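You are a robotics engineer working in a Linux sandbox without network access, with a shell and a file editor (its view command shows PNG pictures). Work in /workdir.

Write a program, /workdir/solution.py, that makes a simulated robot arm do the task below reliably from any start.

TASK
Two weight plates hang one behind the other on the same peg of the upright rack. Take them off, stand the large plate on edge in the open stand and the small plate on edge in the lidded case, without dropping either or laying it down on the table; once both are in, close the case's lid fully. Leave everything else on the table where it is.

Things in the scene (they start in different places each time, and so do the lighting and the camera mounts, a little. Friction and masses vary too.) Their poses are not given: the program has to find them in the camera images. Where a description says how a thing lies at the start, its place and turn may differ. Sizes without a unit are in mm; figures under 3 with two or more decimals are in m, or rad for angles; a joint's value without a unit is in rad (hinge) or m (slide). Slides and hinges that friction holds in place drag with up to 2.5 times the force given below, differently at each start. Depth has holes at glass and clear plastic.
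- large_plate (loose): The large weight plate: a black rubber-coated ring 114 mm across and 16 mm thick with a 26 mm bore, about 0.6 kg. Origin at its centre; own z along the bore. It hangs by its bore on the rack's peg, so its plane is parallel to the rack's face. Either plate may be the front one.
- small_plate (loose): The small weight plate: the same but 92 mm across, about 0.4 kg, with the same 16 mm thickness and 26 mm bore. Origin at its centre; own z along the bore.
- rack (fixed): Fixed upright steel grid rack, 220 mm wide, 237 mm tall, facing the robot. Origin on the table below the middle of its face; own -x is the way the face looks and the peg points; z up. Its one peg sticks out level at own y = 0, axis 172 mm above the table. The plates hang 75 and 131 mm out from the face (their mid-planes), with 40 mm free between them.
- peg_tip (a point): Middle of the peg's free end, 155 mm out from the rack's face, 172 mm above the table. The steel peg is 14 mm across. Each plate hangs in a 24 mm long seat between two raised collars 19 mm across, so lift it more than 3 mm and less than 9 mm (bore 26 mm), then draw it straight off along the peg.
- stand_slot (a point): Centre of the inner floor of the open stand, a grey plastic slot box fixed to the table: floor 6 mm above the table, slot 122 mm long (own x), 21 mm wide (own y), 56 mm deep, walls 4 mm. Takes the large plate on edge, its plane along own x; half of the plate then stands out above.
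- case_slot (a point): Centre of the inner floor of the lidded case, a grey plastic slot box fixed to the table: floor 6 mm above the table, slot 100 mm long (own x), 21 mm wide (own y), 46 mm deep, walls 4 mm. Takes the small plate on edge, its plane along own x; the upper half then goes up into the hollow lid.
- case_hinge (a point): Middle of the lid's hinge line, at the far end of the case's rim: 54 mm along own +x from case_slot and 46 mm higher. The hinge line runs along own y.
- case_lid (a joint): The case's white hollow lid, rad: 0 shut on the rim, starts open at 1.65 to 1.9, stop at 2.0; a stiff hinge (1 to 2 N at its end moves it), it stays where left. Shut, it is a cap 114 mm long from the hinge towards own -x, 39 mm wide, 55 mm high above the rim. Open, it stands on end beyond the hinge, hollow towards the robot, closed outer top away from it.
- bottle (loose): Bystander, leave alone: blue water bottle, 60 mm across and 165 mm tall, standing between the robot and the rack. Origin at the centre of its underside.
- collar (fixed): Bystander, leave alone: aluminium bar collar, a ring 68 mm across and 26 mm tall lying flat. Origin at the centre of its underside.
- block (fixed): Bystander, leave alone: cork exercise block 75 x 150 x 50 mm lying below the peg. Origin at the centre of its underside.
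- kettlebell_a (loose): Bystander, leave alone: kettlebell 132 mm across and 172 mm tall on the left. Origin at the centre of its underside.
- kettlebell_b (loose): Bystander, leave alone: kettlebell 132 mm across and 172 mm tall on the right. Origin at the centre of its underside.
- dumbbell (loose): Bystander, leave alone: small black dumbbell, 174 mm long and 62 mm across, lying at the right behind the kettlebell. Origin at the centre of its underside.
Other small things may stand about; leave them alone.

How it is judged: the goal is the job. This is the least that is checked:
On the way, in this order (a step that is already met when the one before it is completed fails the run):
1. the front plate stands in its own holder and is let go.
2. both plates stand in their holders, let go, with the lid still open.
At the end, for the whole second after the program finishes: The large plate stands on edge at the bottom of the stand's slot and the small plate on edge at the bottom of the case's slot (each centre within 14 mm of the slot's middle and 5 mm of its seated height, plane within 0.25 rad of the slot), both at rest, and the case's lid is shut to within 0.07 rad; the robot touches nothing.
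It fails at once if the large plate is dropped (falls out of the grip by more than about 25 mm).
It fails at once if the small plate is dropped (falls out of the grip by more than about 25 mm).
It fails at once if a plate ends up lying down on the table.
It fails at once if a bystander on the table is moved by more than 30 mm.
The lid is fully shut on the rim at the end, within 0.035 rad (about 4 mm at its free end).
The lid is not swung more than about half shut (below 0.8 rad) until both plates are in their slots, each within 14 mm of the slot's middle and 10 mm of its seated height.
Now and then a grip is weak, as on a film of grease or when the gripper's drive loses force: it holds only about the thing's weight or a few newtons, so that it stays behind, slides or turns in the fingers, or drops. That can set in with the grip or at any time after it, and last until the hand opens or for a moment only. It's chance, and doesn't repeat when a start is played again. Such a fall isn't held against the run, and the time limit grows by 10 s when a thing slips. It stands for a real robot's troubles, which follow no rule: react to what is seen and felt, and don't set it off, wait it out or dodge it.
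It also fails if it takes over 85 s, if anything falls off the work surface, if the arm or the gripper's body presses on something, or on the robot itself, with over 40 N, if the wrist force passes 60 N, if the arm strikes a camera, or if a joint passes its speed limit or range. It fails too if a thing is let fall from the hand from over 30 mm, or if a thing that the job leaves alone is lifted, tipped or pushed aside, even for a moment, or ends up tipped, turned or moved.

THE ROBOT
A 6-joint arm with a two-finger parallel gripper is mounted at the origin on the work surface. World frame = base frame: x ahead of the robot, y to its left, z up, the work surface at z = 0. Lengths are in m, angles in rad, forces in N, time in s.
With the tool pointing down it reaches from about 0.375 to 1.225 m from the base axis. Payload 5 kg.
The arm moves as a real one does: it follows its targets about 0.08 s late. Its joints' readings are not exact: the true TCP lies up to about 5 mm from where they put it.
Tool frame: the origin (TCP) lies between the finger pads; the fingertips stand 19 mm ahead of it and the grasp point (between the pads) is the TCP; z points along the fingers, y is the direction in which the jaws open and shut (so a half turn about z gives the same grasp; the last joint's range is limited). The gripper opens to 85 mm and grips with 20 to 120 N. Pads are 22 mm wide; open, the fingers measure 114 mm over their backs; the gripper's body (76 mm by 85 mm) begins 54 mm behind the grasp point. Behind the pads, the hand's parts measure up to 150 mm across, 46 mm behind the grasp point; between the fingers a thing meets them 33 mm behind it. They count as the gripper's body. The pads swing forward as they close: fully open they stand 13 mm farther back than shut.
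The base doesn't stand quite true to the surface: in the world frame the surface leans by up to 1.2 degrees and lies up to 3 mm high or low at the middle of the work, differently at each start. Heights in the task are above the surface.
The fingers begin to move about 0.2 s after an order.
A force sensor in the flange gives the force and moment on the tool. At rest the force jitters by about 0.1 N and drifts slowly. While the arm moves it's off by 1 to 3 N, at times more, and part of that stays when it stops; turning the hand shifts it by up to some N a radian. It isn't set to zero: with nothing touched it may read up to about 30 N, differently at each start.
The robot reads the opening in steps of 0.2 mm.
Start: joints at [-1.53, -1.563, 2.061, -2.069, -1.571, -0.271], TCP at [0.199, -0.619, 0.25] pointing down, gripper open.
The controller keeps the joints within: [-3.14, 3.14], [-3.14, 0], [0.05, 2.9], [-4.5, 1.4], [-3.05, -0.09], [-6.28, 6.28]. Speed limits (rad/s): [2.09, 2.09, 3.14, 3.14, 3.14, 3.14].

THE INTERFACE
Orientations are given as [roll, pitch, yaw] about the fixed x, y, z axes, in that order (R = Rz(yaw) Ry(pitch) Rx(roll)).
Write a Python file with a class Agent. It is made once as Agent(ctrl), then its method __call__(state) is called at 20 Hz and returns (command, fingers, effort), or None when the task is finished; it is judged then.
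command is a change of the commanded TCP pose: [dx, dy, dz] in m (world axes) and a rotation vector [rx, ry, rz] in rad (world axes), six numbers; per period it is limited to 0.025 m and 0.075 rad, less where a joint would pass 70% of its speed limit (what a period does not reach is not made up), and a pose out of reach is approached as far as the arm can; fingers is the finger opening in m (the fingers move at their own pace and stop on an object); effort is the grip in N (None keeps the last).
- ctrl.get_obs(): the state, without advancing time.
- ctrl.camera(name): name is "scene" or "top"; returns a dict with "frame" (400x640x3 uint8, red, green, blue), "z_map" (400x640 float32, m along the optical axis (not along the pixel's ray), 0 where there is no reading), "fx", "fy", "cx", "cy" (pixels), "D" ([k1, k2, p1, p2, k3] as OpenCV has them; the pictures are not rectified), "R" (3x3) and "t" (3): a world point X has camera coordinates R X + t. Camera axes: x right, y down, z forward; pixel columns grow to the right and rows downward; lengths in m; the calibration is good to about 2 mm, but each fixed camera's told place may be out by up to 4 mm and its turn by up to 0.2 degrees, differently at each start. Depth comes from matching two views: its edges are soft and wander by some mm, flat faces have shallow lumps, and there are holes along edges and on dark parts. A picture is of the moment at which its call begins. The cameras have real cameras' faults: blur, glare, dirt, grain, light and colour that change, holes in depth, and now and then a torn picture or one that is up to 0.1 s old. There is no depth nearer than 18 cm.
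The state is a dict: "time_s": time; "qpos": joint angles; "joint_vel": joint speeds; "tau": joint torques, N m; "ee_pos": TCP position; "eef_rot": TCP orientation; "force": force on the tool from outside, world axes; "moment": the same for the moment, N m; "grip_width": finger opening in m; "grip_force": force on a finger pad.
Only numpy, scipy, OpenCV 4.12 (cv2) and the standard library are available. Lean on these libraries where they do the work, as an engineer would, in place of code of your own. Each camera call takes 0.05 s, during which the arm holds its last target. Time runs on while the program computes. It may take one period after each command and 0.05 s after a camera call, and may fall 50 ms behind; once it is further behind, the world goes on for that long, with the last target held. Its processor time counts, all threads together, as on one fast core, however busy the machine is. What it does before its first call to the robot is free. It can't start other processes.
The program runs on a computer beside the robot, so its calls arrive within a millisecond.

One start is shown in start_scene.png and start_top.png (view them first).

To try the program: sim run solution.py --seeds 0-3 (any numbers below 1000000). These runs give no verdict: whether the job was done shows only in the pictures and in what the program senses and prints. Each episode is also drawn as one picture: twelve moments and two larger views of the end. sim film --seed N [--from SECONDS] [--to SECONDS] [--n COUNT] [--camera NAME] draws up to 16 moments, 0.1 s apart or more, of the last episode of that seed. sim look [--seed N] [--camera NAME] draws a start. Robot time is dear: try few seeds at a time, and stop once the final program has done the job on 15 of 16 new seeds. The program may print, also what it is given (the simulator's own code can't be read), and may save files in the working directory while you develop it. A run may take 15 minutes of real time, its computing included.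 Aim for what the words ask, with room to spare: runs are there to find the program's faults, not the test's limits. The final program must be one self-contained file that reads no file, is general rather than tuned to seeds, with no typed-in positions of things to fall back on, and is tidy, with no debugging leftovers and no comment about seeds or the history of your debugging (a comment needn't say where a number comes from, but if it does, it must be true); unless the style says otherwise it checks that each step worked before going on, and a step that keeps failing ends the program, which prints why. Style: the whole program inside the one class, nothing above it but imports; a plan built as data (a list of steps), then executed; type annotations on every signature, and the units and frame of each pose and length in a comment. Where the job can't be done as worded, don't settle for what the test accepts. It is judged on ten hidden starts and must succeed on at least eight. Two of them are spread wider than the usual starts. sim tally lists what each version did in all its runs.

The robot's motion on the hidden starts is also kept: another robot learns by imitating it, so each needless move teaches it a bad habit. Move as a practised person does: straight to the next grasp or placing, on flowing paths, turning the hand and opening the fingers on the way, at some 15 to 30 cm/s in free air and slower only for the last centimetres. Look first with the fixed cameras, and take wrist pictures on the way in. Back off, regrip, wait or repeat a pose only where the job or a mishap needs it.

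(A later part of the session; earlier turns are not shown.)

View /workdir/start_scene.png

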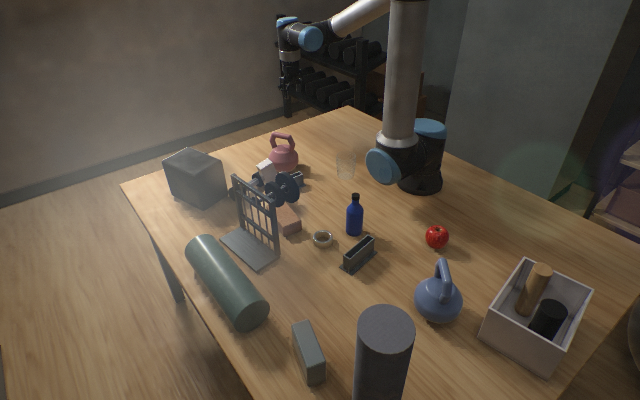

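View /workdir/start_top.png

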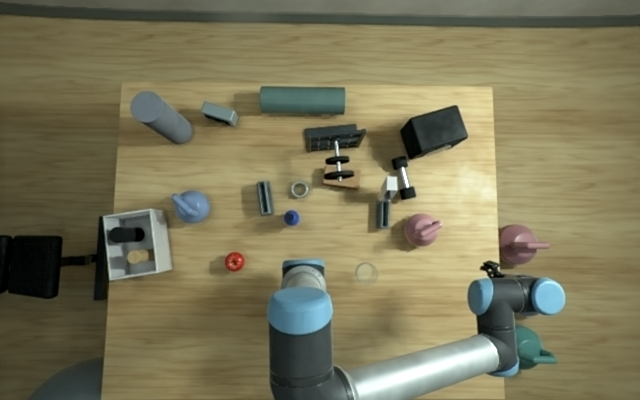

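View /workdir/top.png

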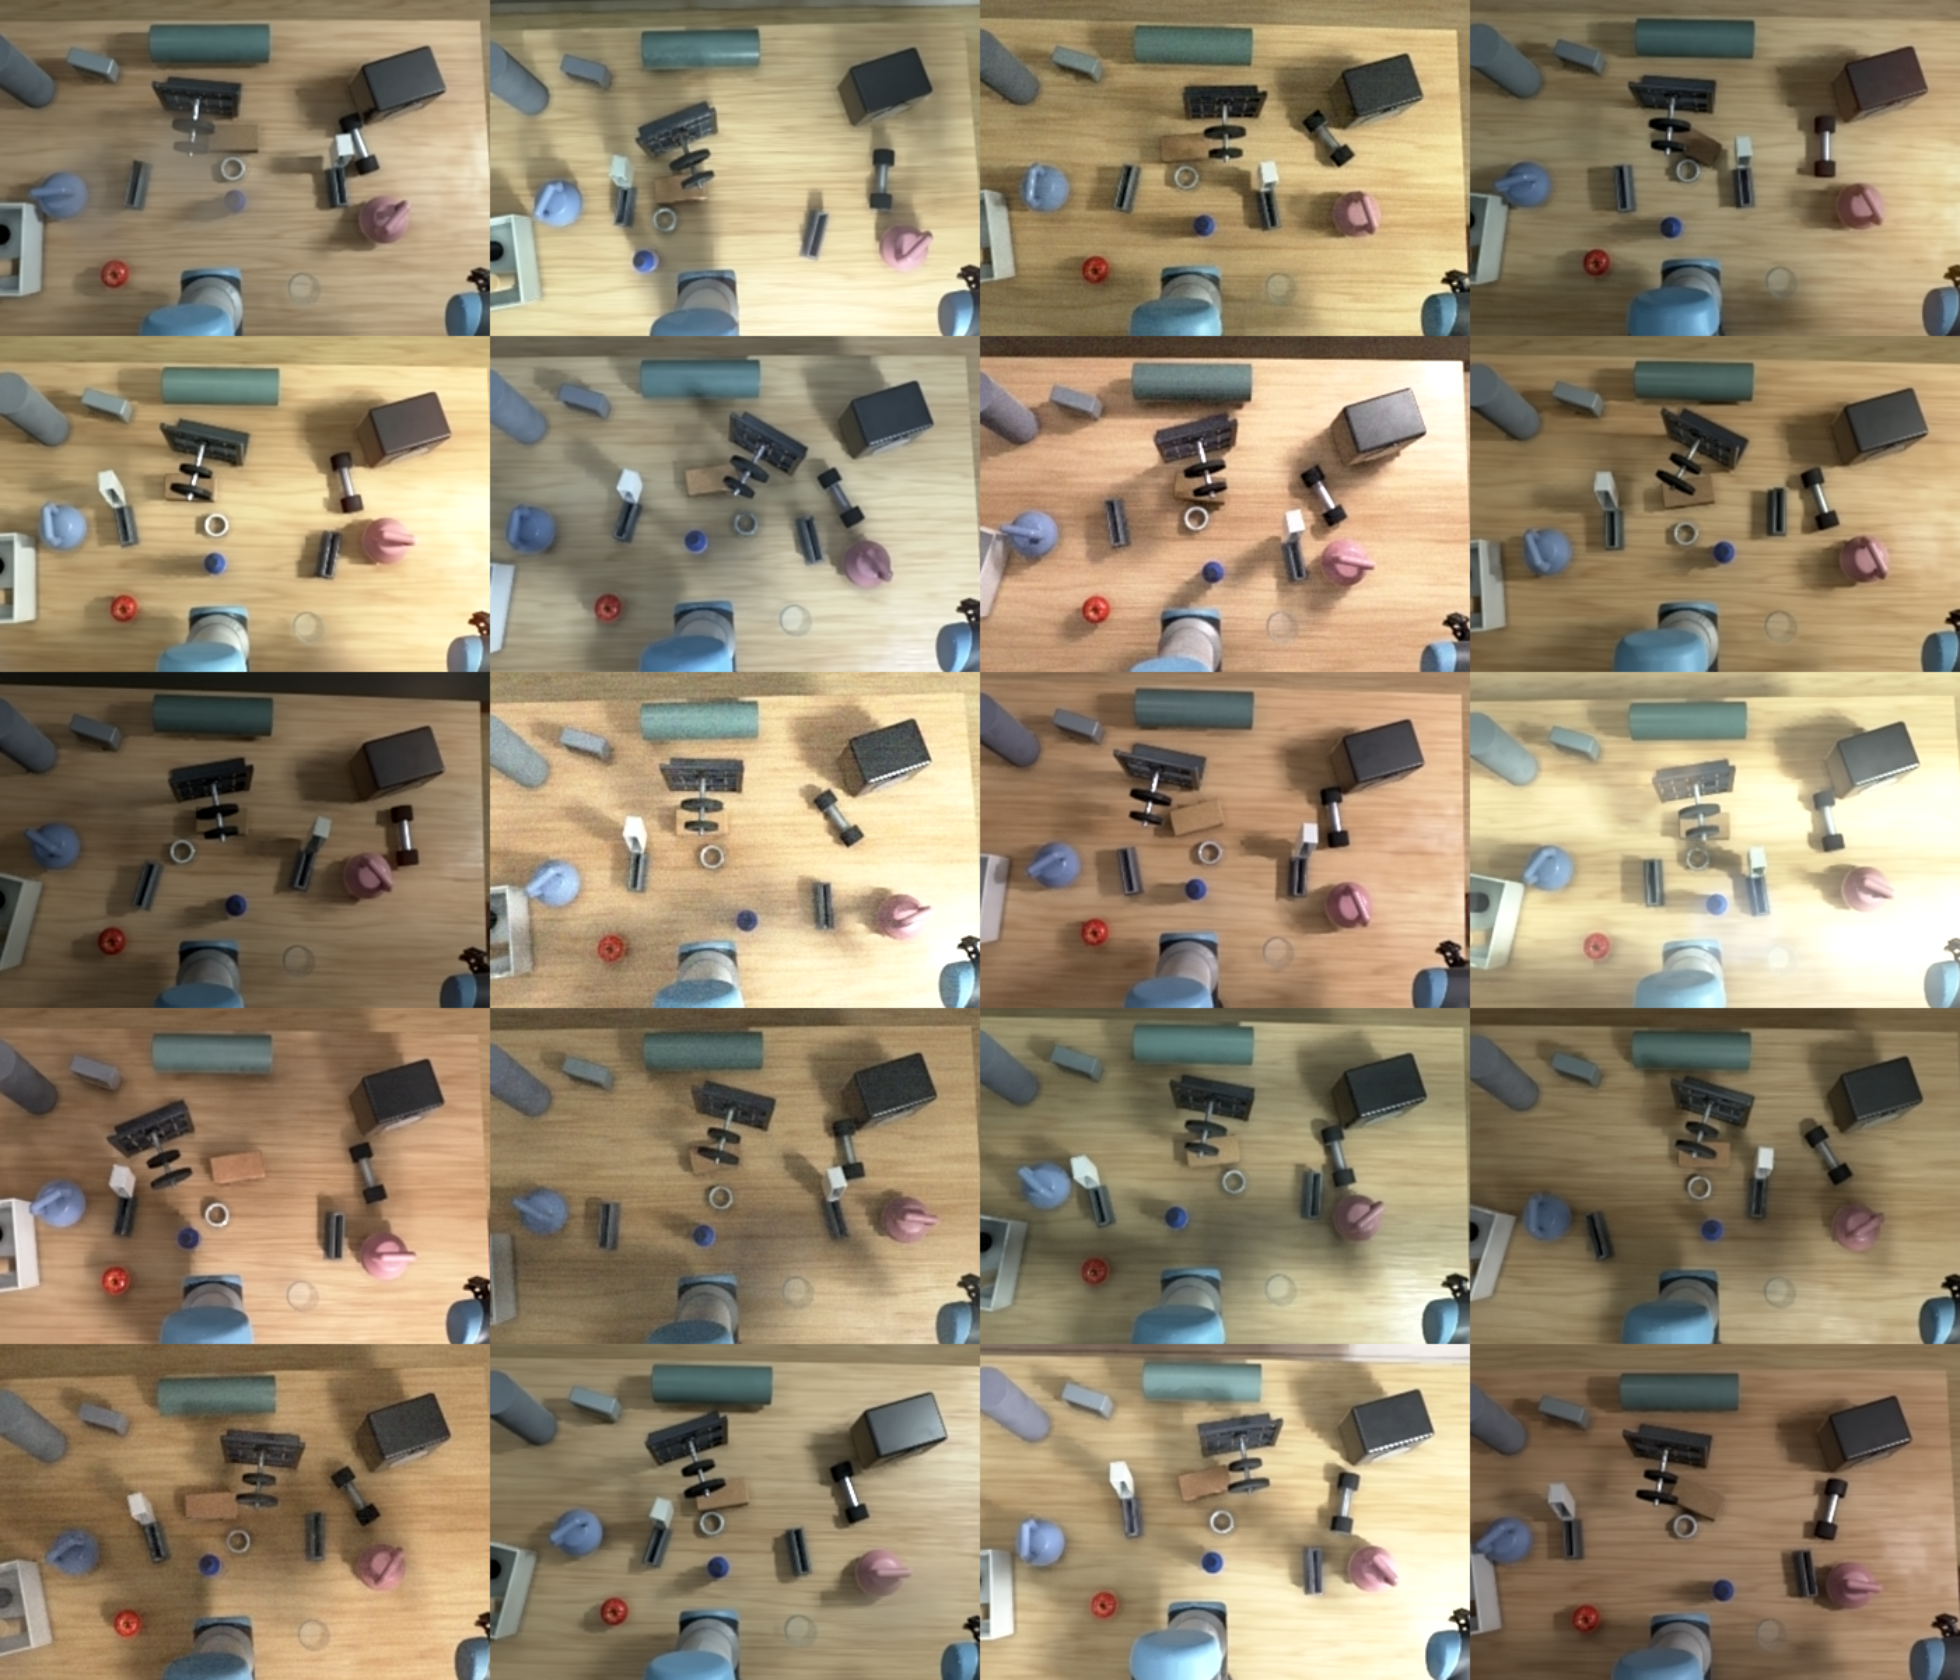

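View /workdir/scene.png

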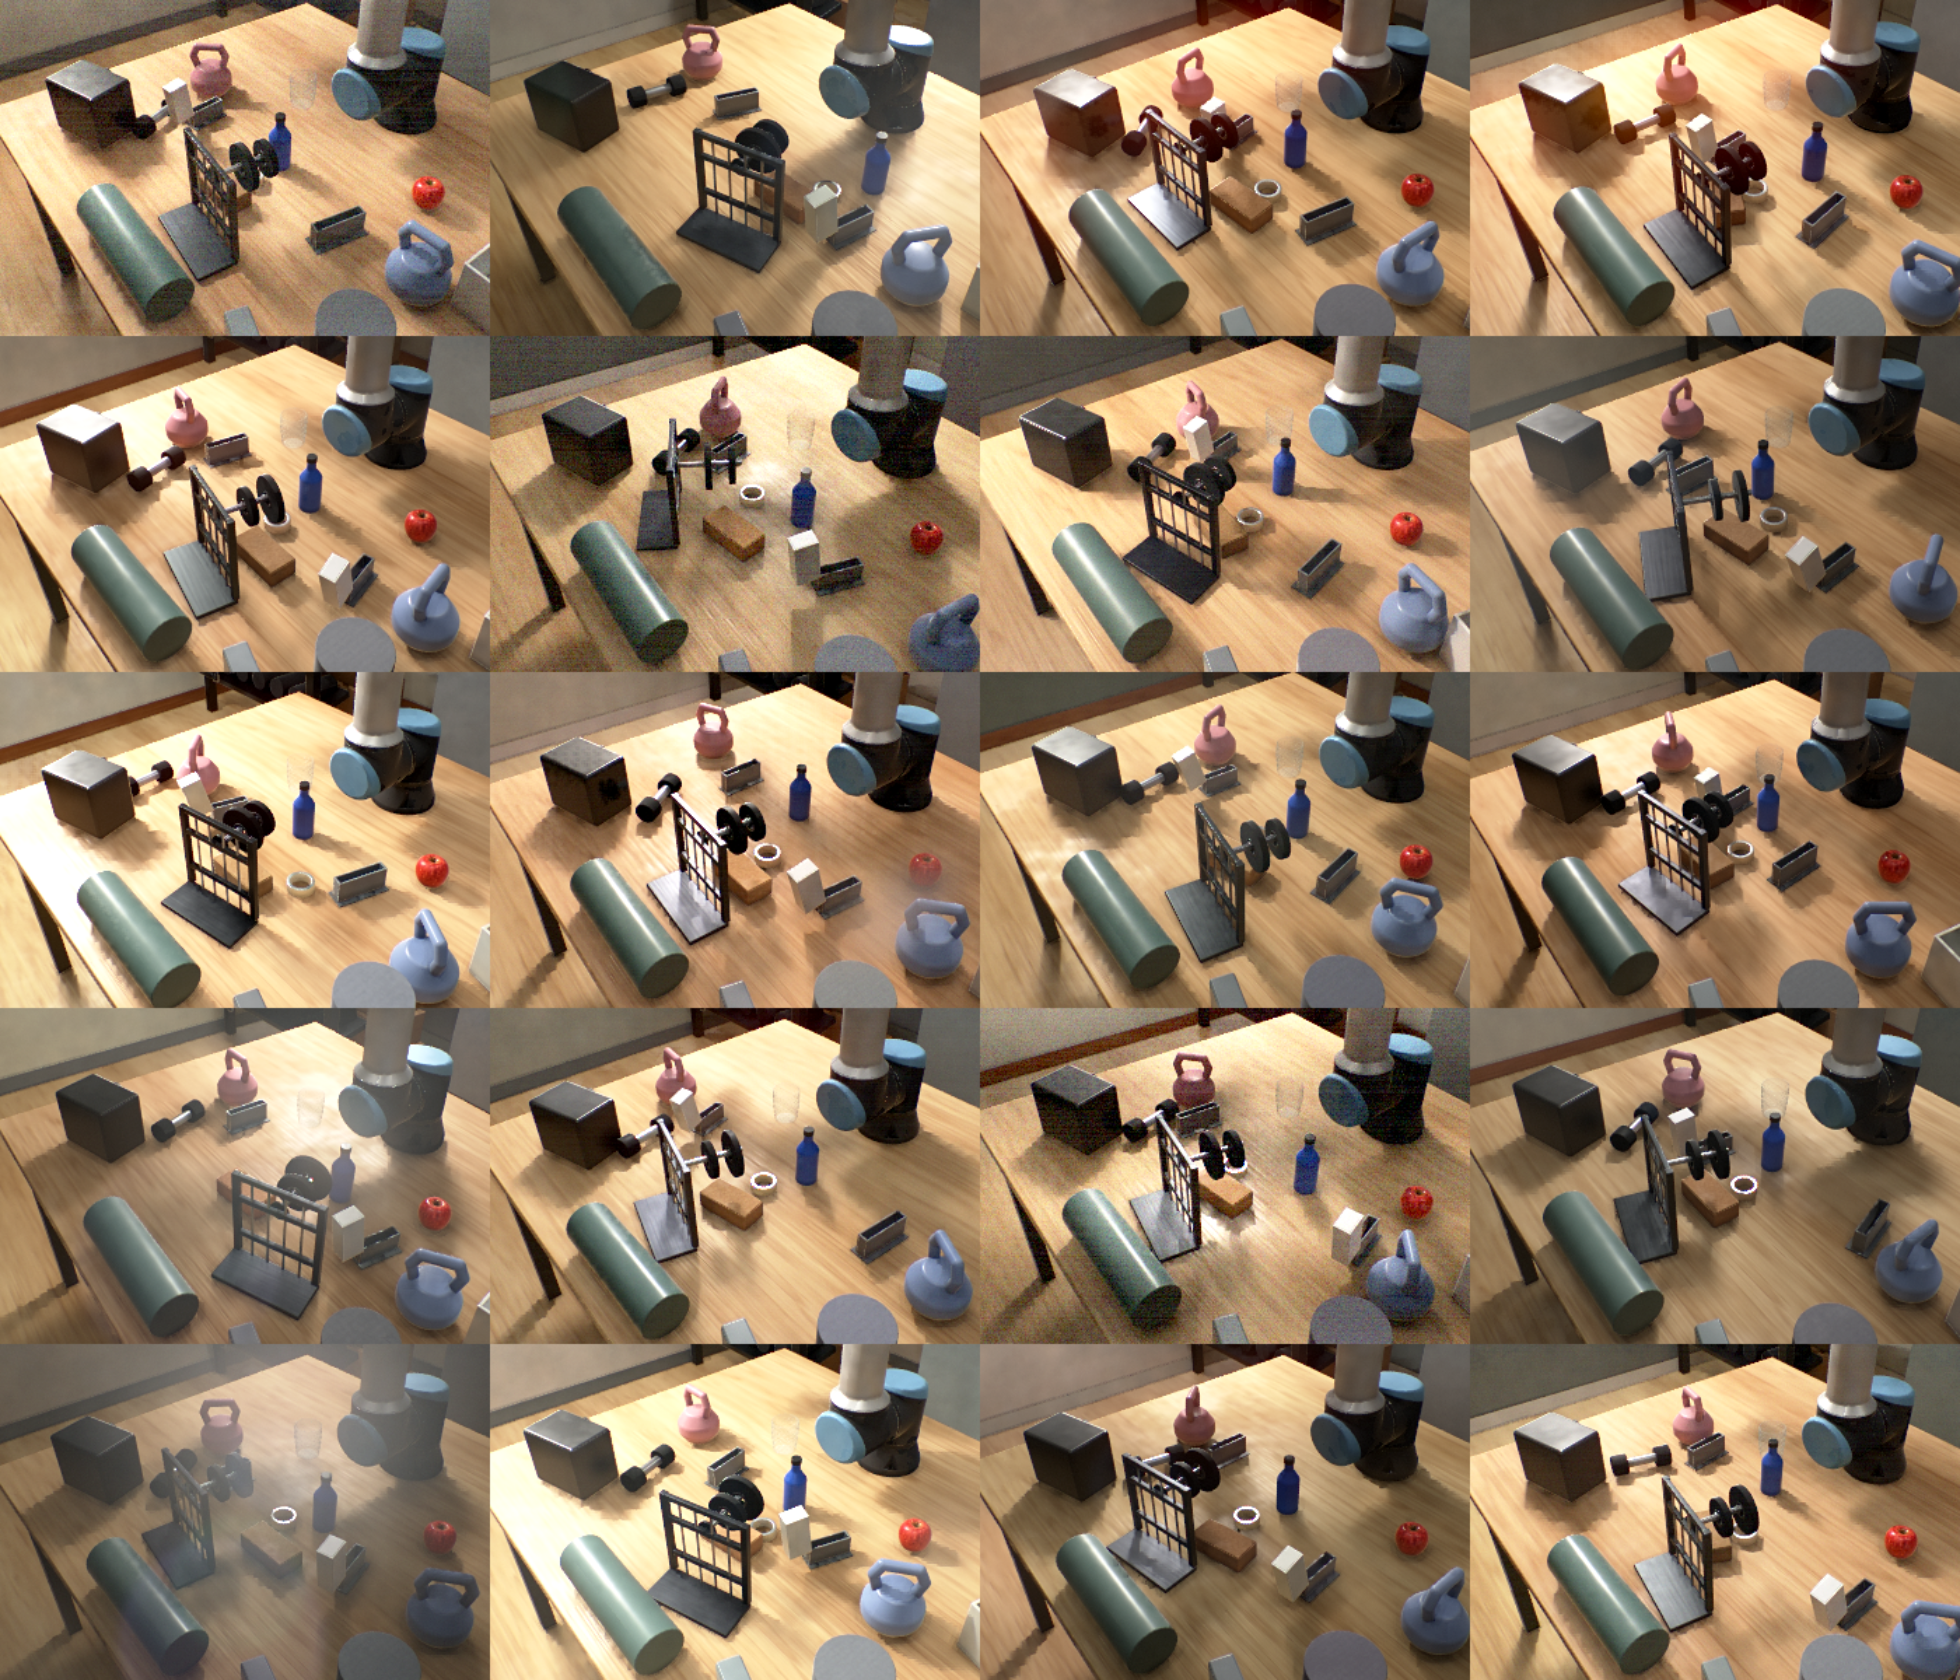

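```bash
cd /workdir; sim look --seed 2; sim look --seed 2 --camera foo; ls -la pics; cat > v2.py <<'E'
import pickle,numpy as np,cv2
def crop(s,n,u,v,r=26,k=9):
    d=pickle.load(open(f'data/s{s}.pkl','rb'))
    im=np.mean([q['frame'] for q in d[n]],axis=0)[v-r:v+r,u-r:u+r,::-1]
    im=(im/np.percentile(im,99)).clip(0,1)**.7*255
    return cv2.resize(im.astype(np.uint8),None,fx=k,fy=k,interpolation=cv2.INTER_CUBIC)
def T(s,x,y): return crop(s,'top',int(150+(x-490*(s%4))/1.4),int(70+(y-336*(s//4))/1.4))
def S(s,x,y): return crop(s,'scene',int(130+(x-490*(s%4))/1.4),int(100+(y-336*(s//4))/1.4))
cv2.imwrite('v.png',np.vstack([np.hstack([T(2,1127,188),T(2,1269,198),T(4,118,510),T(4,327,553)]),np.hstack([T(3,1625,188),T(17,660,1535),T(3,1668,128),T(19,1660,1480)]),np.hstack([S(2,1326,220),S(17,815,1540),S(19,1843,1595),S(7,1720,495)])]))
E
python3 v2.py
```

View /workdir/v.png

```text
picture: /workdir/pics/look_1.png
total 372
drwxr-xr-x 2 agent agent   4096 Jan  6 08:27 .
drwxr-xr-x 4 agent agent   4096 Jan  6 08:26 ..
-rw-r--r-- 1 agent agent 370708 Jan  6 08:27 look_1.png
refused: cameras: scene, top
```

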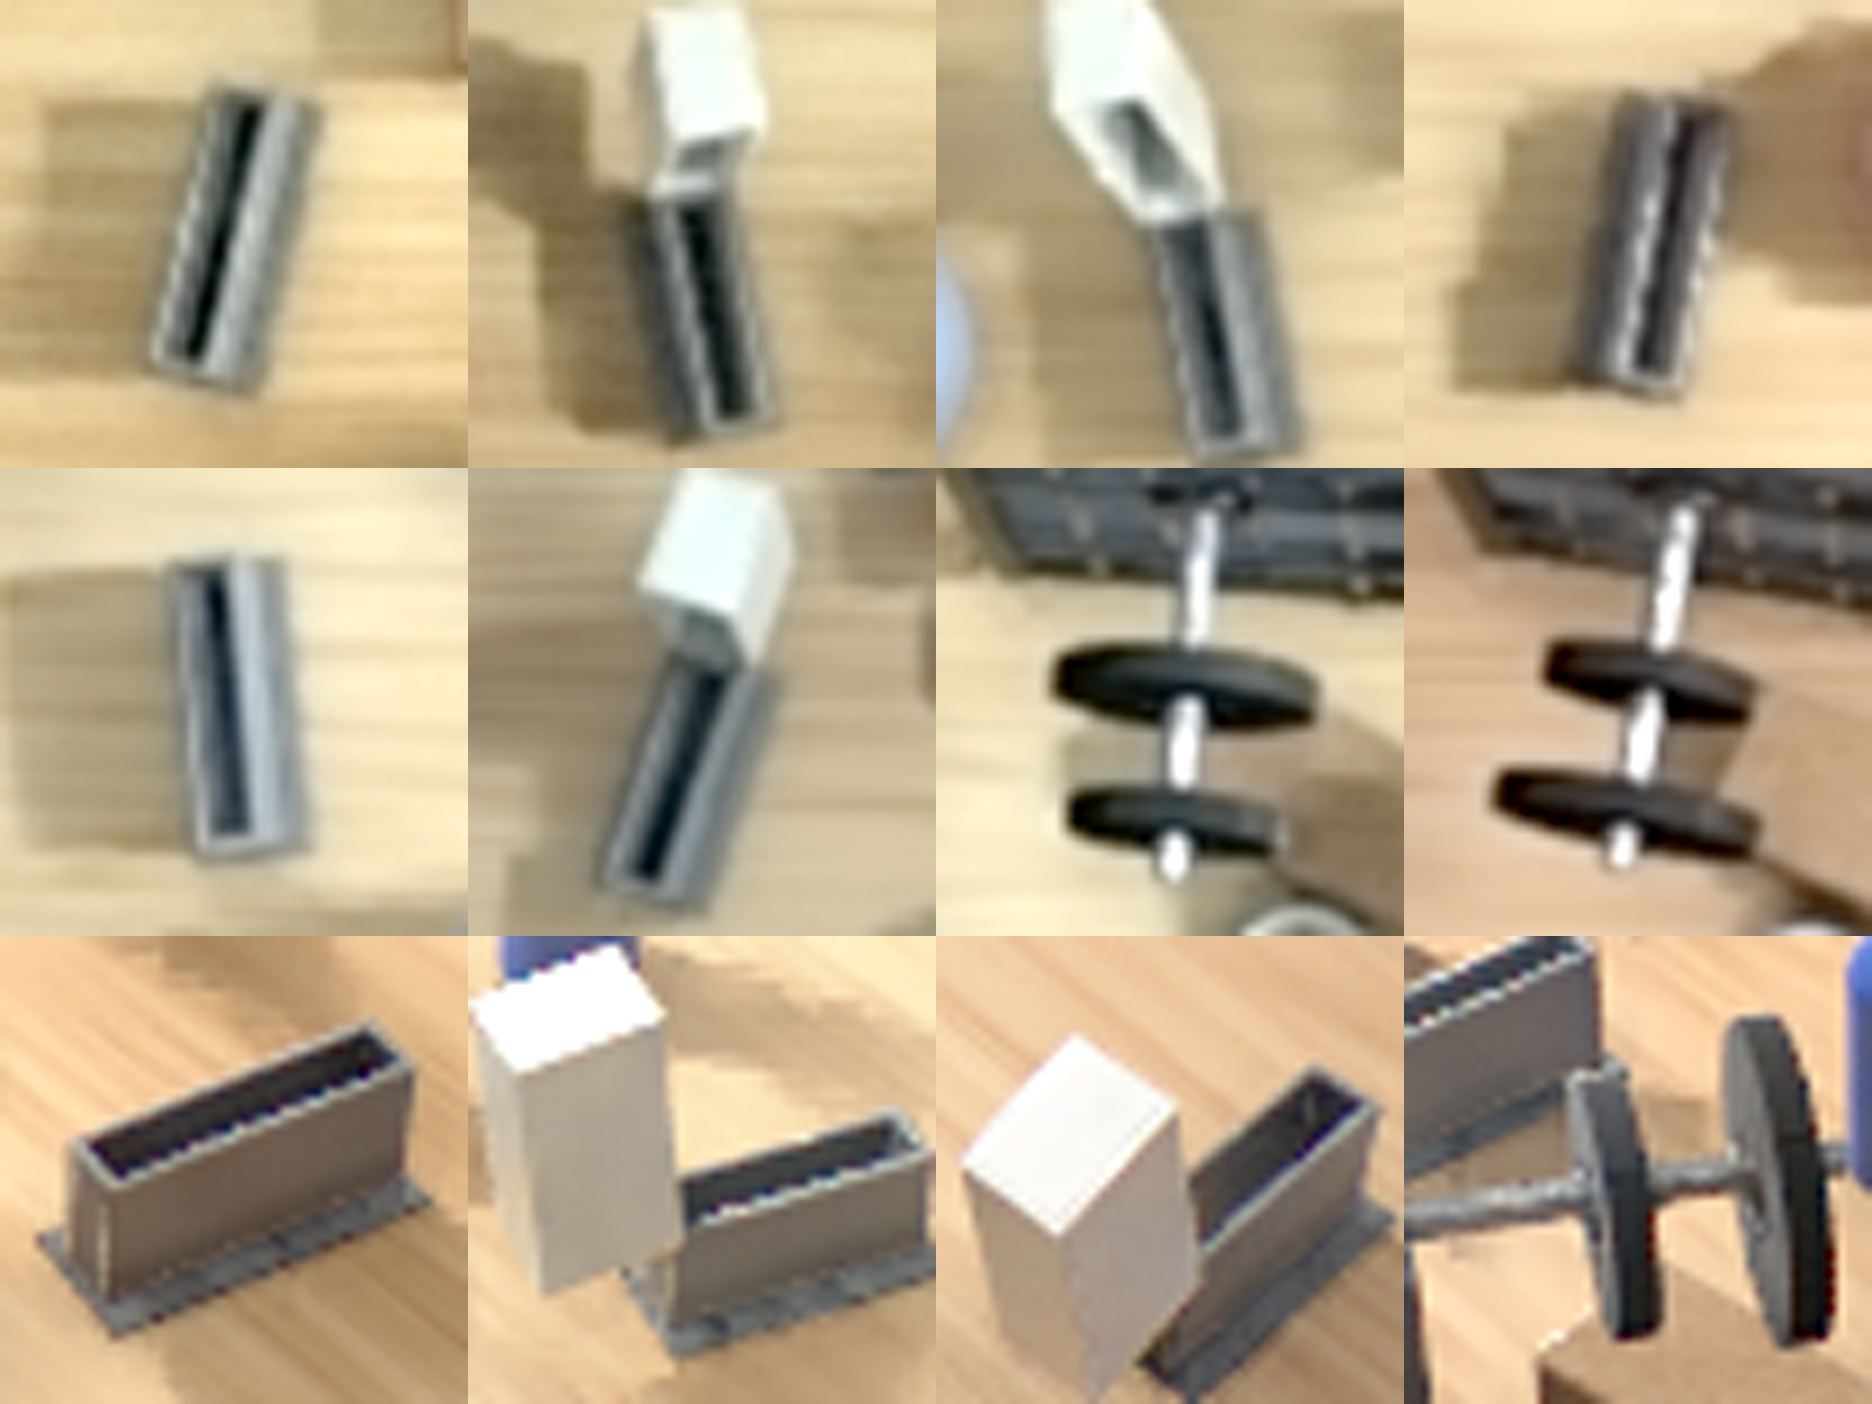

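```bash
cd /workdir; cat > v3.py <<'E'
import pickle,numpy as np,cv2
np.set_printoptions(precision=2,suppress=True,linewidth=200)
def cloud(cs):
    c=cs[0]
    Z=np.stack([k['z_map'] for k in cs]); n=(Z>0).sum(0); z=Z.sum(0)/np.maximum(n,1)
    v,u=np.mgrid[:400,:640]
    K=np.array([[c['fx'],0,c['cx']],[0,c['fy'],c['cy']],[0,0,1]])
    p=cv2.undistortPoints(np.stack([u,v],-1).reshape(-1,1,2).astype(float),K,c['D']).reshape(400,640,2)
    return ((np.dstack([p*z[...,None],z])-c['t'])@c['R'])[n>0]
ims=[];res=[]
for s in range(20):
    d=pickle.load(open(f'data/s{s}.pkl','rb'));o=[]
    for n in('scene','top'):
        P=cloud(d[n]);P=P[(P[:,0]>.2)&(P[:,0]<1.0)&(abs(P[:,1])<.6)]
        A=np.c_[P[:,0]-.65,P[:,1],np.ones(len(P))];w=np.zeros(3)
        for th in(.03,.015,.01,.008,.008):
            m=abs(P[:,2]-A@w)<th;w=np.linalg.lstsq(A[m],P[m,2],rcond=None)[0]
        h=P[:,2]-A@w
        o+=[w*1000,round(h[m].std()*1000,1),-d[n][0]['R'].T@d[n][0]['t']]
        for lo,hi,L in((-.015,.015,res),(0,.25,ims)):
          if n=='top' :
            G=np.full((160,240),-1.);i=((1-P[:,0])/.005).astype(int);j=((.6-P[:,1])/.005).astype(int);np.maximum.at(G,(i,j),h)
            H=cv2.applyColorMap(np.clip((G-lo)/(hi-lo)*255,0,255).astype(np.uint8),cv2.COLORMAP_TURBO);H[G==-1]=0;L.append(H)
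    print(s,*o,[abs(k['frame'].astype(float)-np.median([q['frame'] for q in d['top']],axis=0)).mean().round(1).item() for k in d['top']])
cv2.imwrite('v.png',cv2.resize(np.vstack([np.hstack(ims[i*4:i*4+4]) for i in range(4)]+[np.hstack(res[:4])]),None,fx=2,fy=2,interpolation=0))
E
python3 v3.py
```

View /workdir/v.png

```text
0 [-4.91 13.28  5.49] 2.6 [1.13 0.79 0.96] [-0.44 12.11  2.19] 3.0 [ 0.34 -0.07  1.44] [0.3, 8.7, 0.3, 0.3, 0.3]
1 [-18.04  -0.8   -7.65] 2.6 [1.15 0.78 0.9 ] [-18.46   1.27  -4.7 ] 3.0 [ 0.35 -0.04  1.46] [27.0, 0.3, 0.3, 0.3, 0.3]
2 [ 2.56 16.9  -2.74] 2.8 [1.15 0.79 0.95] [ 4.36 14.3   0.84] 3.1 [ 0.33 -0.05  1.46] [24.6, 4.9, 4.4, 3.2]
3 [20.08  2.88  2.07] 2.7 [1.13 0.78 0.95] [19.72  2.97  8.02] 3.2 [ 0.32 -0.05  1.46] [4.1, 4.1, 26.5, 24.6]
4 [-17.56  -3.97   2.52] 2.8 [1.16 0.82 0.93] [-10.75  -1.2   -6.81] 3.1 [ 0.34 -0.05  1.46] [38.6, 6.1, 6.1, 46.3]
5 [-2.97 14.72  7.83] 2.5 [1.14 0.77 0.95] [-2.39 17.84 -5.71] 3.2 [ 0.33 -0.06  1.45] [0.3, 0.3, 22.7, 0.3]
6 [-12.49   4.93  -1.01] 2.6 [1.15 0.79 0.94] [-13.88   2.37   7.  ] 3.1 [ 0.38 -0.06  1.45] [38.2, 10.5, 1.9, 1.9]
7 [ 6.2  15.77  5.94] 2.6 [1.12 0.77 0.93] [11.8  15.92 12.67] 3.0 [ 0.31 -0.07  1.44] [0.4, 0.4, 28.7, 42.7]
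8 [-6.72 -4.3   1.86] 2.6 [1.17 0.8  0.9 ] [-8.09 -2.93  1.13] 3.1 [ 0.36 -0.03  1.45] [3.1, 4.1, 5.0, 10.6]
9 [-13.88  -4.79  -0.04] 2.7 [1.15 0.81 0.91] [-13.5   -8.1  -10.91] 3.1 [ 0.35 -0.03  1.46] [2.5, 17.2, 21.3, 2.5]
10 [-12.8    9.61  -3.34] 2.7 [1.15 0.79 0.93] [-13.98  10.88  -1.82] 3.1 [ 0.38 -0.06  1.47] [0.5, 0.5, 0.5, 0.5]
11 [ 4.83 -7.3  -3.83] 2.7 [1.12 0.82 0.93] [ 3.91 -7.43  1.36] 3.2 [ 0.32 -0.04  1.46] [17.4, 12.1, 18.7, 18.2]
12 [ 13.87 -11.13   3.83] 2.7 [1.13 0.81 0.95] [12.77 -7.41  1.47] 3.1 [ 0.32 -0.02  1.45] [16.0, 15.7, 16.1, 16.7]
13 [-12.13   5.26 -10.04] 2.8 [1.17 0.79 0.93] [-6.82  7.51 -1.19] 3.1 [ 0.37 -0.05  1.46] [15.1, 1.5, 1.5, 9.6]
14 [ 8.22 -5.38 -0.08] 2.6 [1.14 0.79 0.93] [ 8.58 -8.12 -2.79] 3.2 [ 0.34 -0.03  1.45] [12.0, 7.4, 7.5, 11.8]
15 [  3.43  17.31 -10.27] 2.7 [1.13 0.76 0.93] [ 0.88 16.75 -0.05] 3.1 [ 0.32 -0.06  1.46] [25.0, 14.7, 14.7, 30.0]
16 [-2.29 -6.67 -2.36] 2.6 [1.16 0.8  0.92] [ -3.77 -10.62   5.57] 3.2 [ 0.34 -0.05  1.46] [1.8, 1.8, 38.2, 2.4]
17 [ 5.18 15.19  0.42] 2.7 [1.14 0.77 0.95] [ 2.11 17.35  1.32] 3.1 [ 0.35 -0.05  1.45] [4.1, 3.2, 2.1, 3.7]
18 [17.41  3.74  5.62] 2.7 [1.13 0.8  0.93] [16.15  5.34 -2.61] 3.2 [ 0.32 -0.06  1.46] [5.3, 5.3, 13.8, 24.7]
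19 [ 7.95 11.15  1.09] 2.7 [1.15 0.78 0.94] [12.25 11.21  5.39] 3.1 [ 0.34 -0.07  1.46] [0.3, 0.3, 0.3, 19.3]
```

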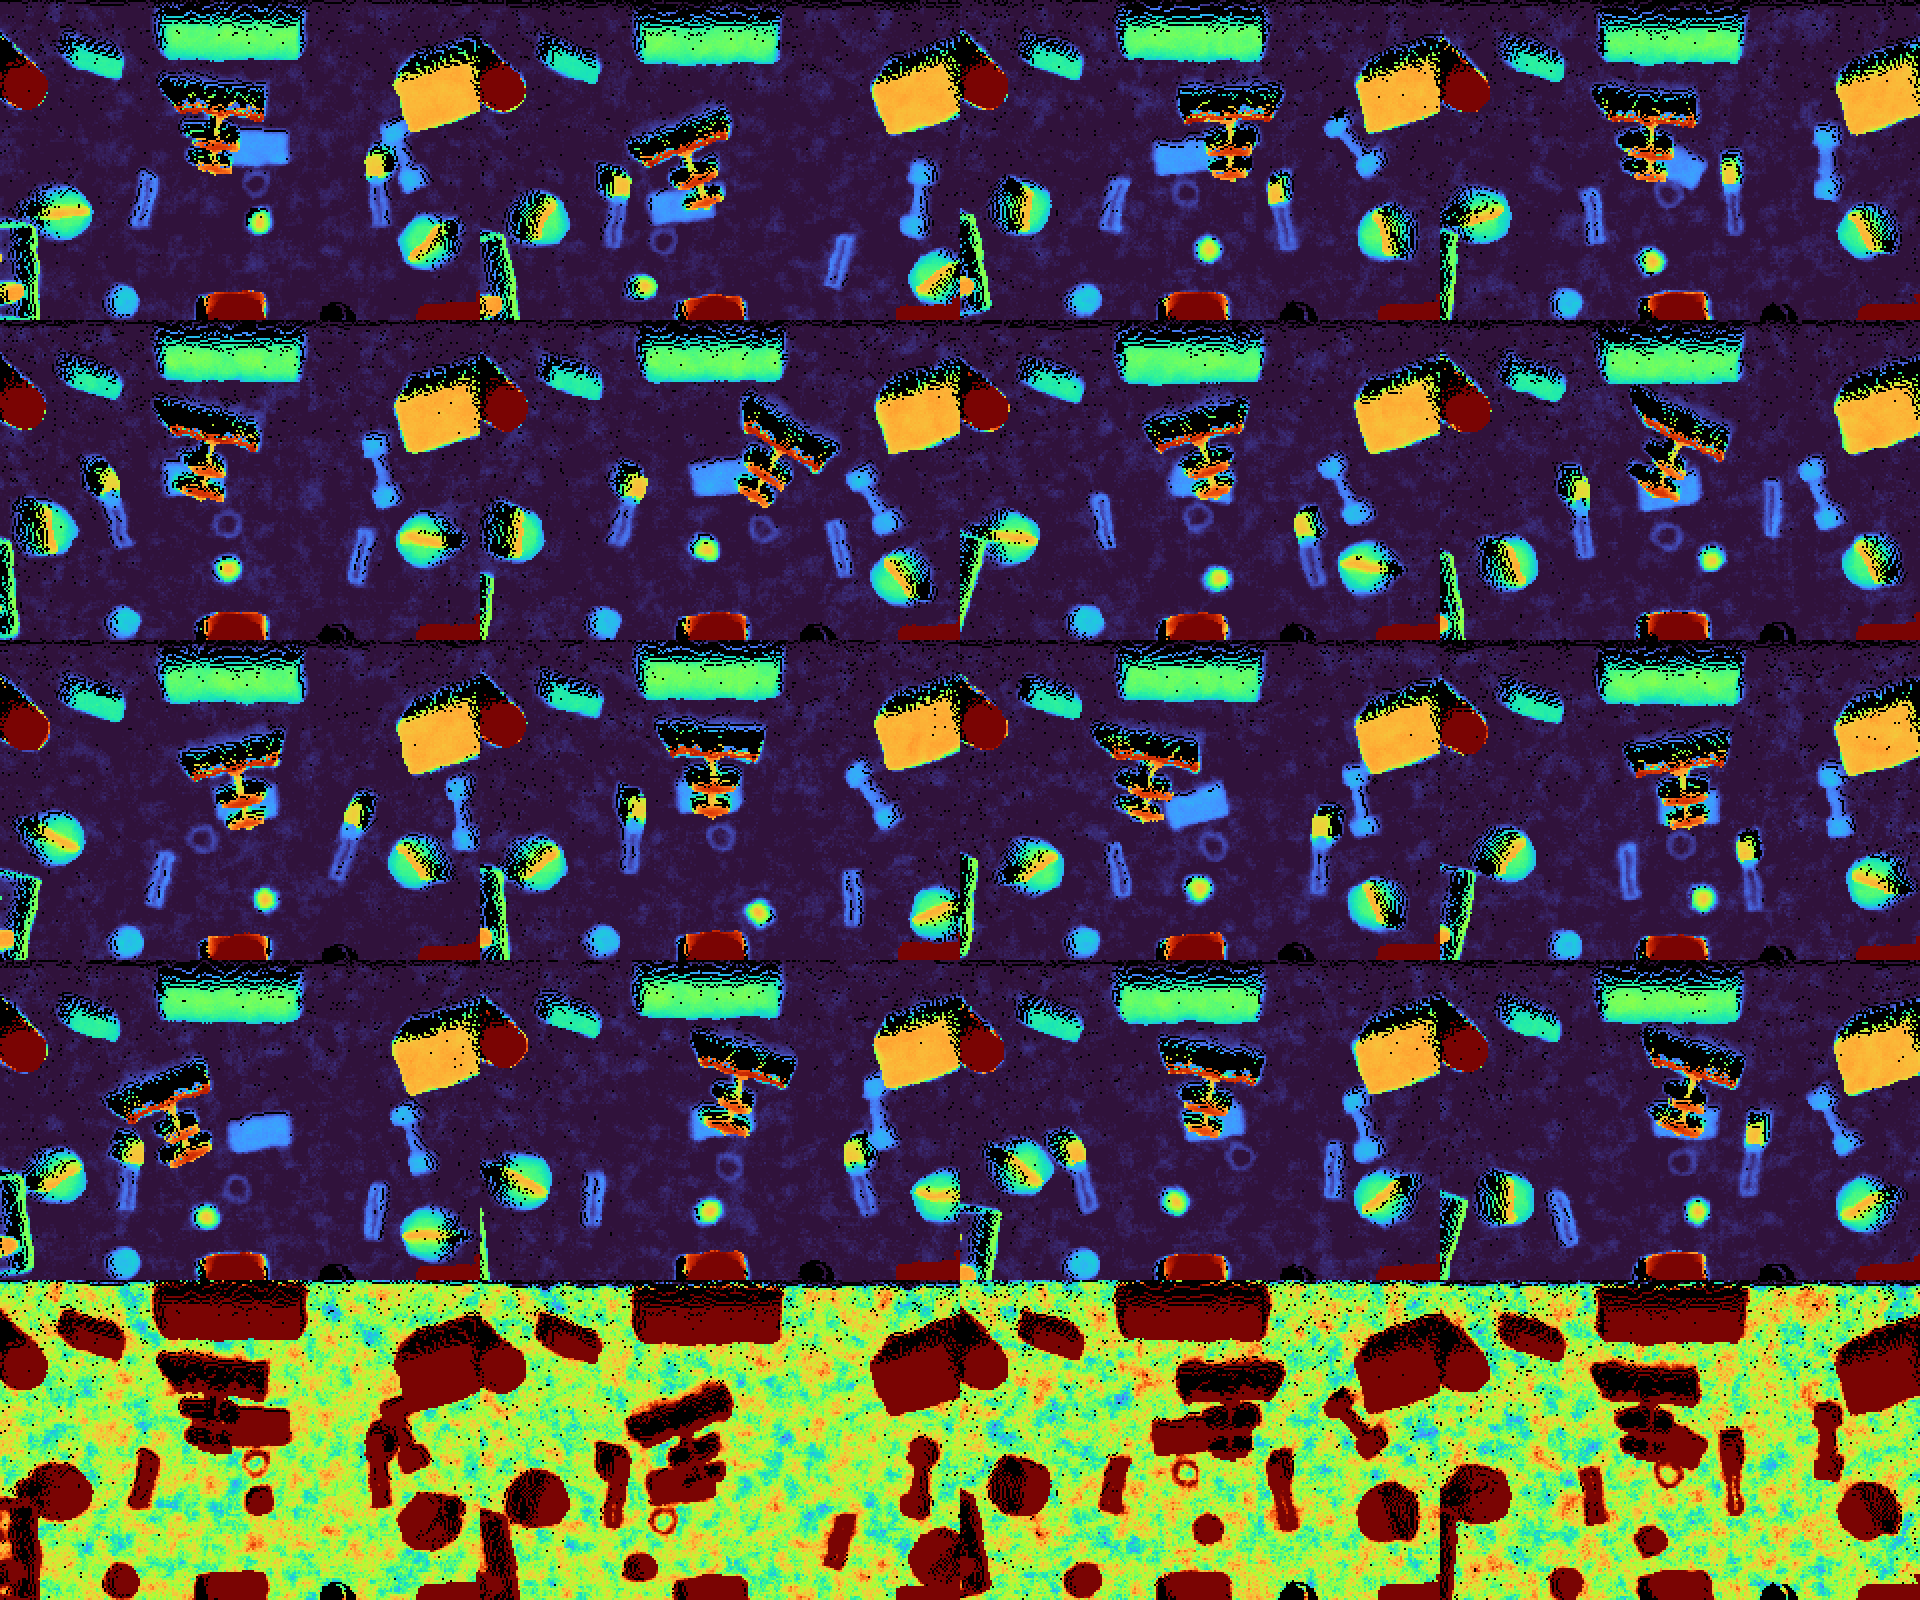

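```bash
cd /workdir; python3 - <<'E'
import pickle,cv2,numpy as np
r=[]
for s in (4,7,11,15,16,12):
    d=pickle.load(open(f'data/s{s}.pkl','rb'))
    r.append(np.hstack([k['frame'][100:250,210:450,::-1] for k in d['top'][:4]]))
cv2.imwrite('v.png',cv2.resize(np.vstack(r),None,fx=2,fy=2,interpolation=cv2.INTER_CUBIC))
E
```

View /workdir/v.png

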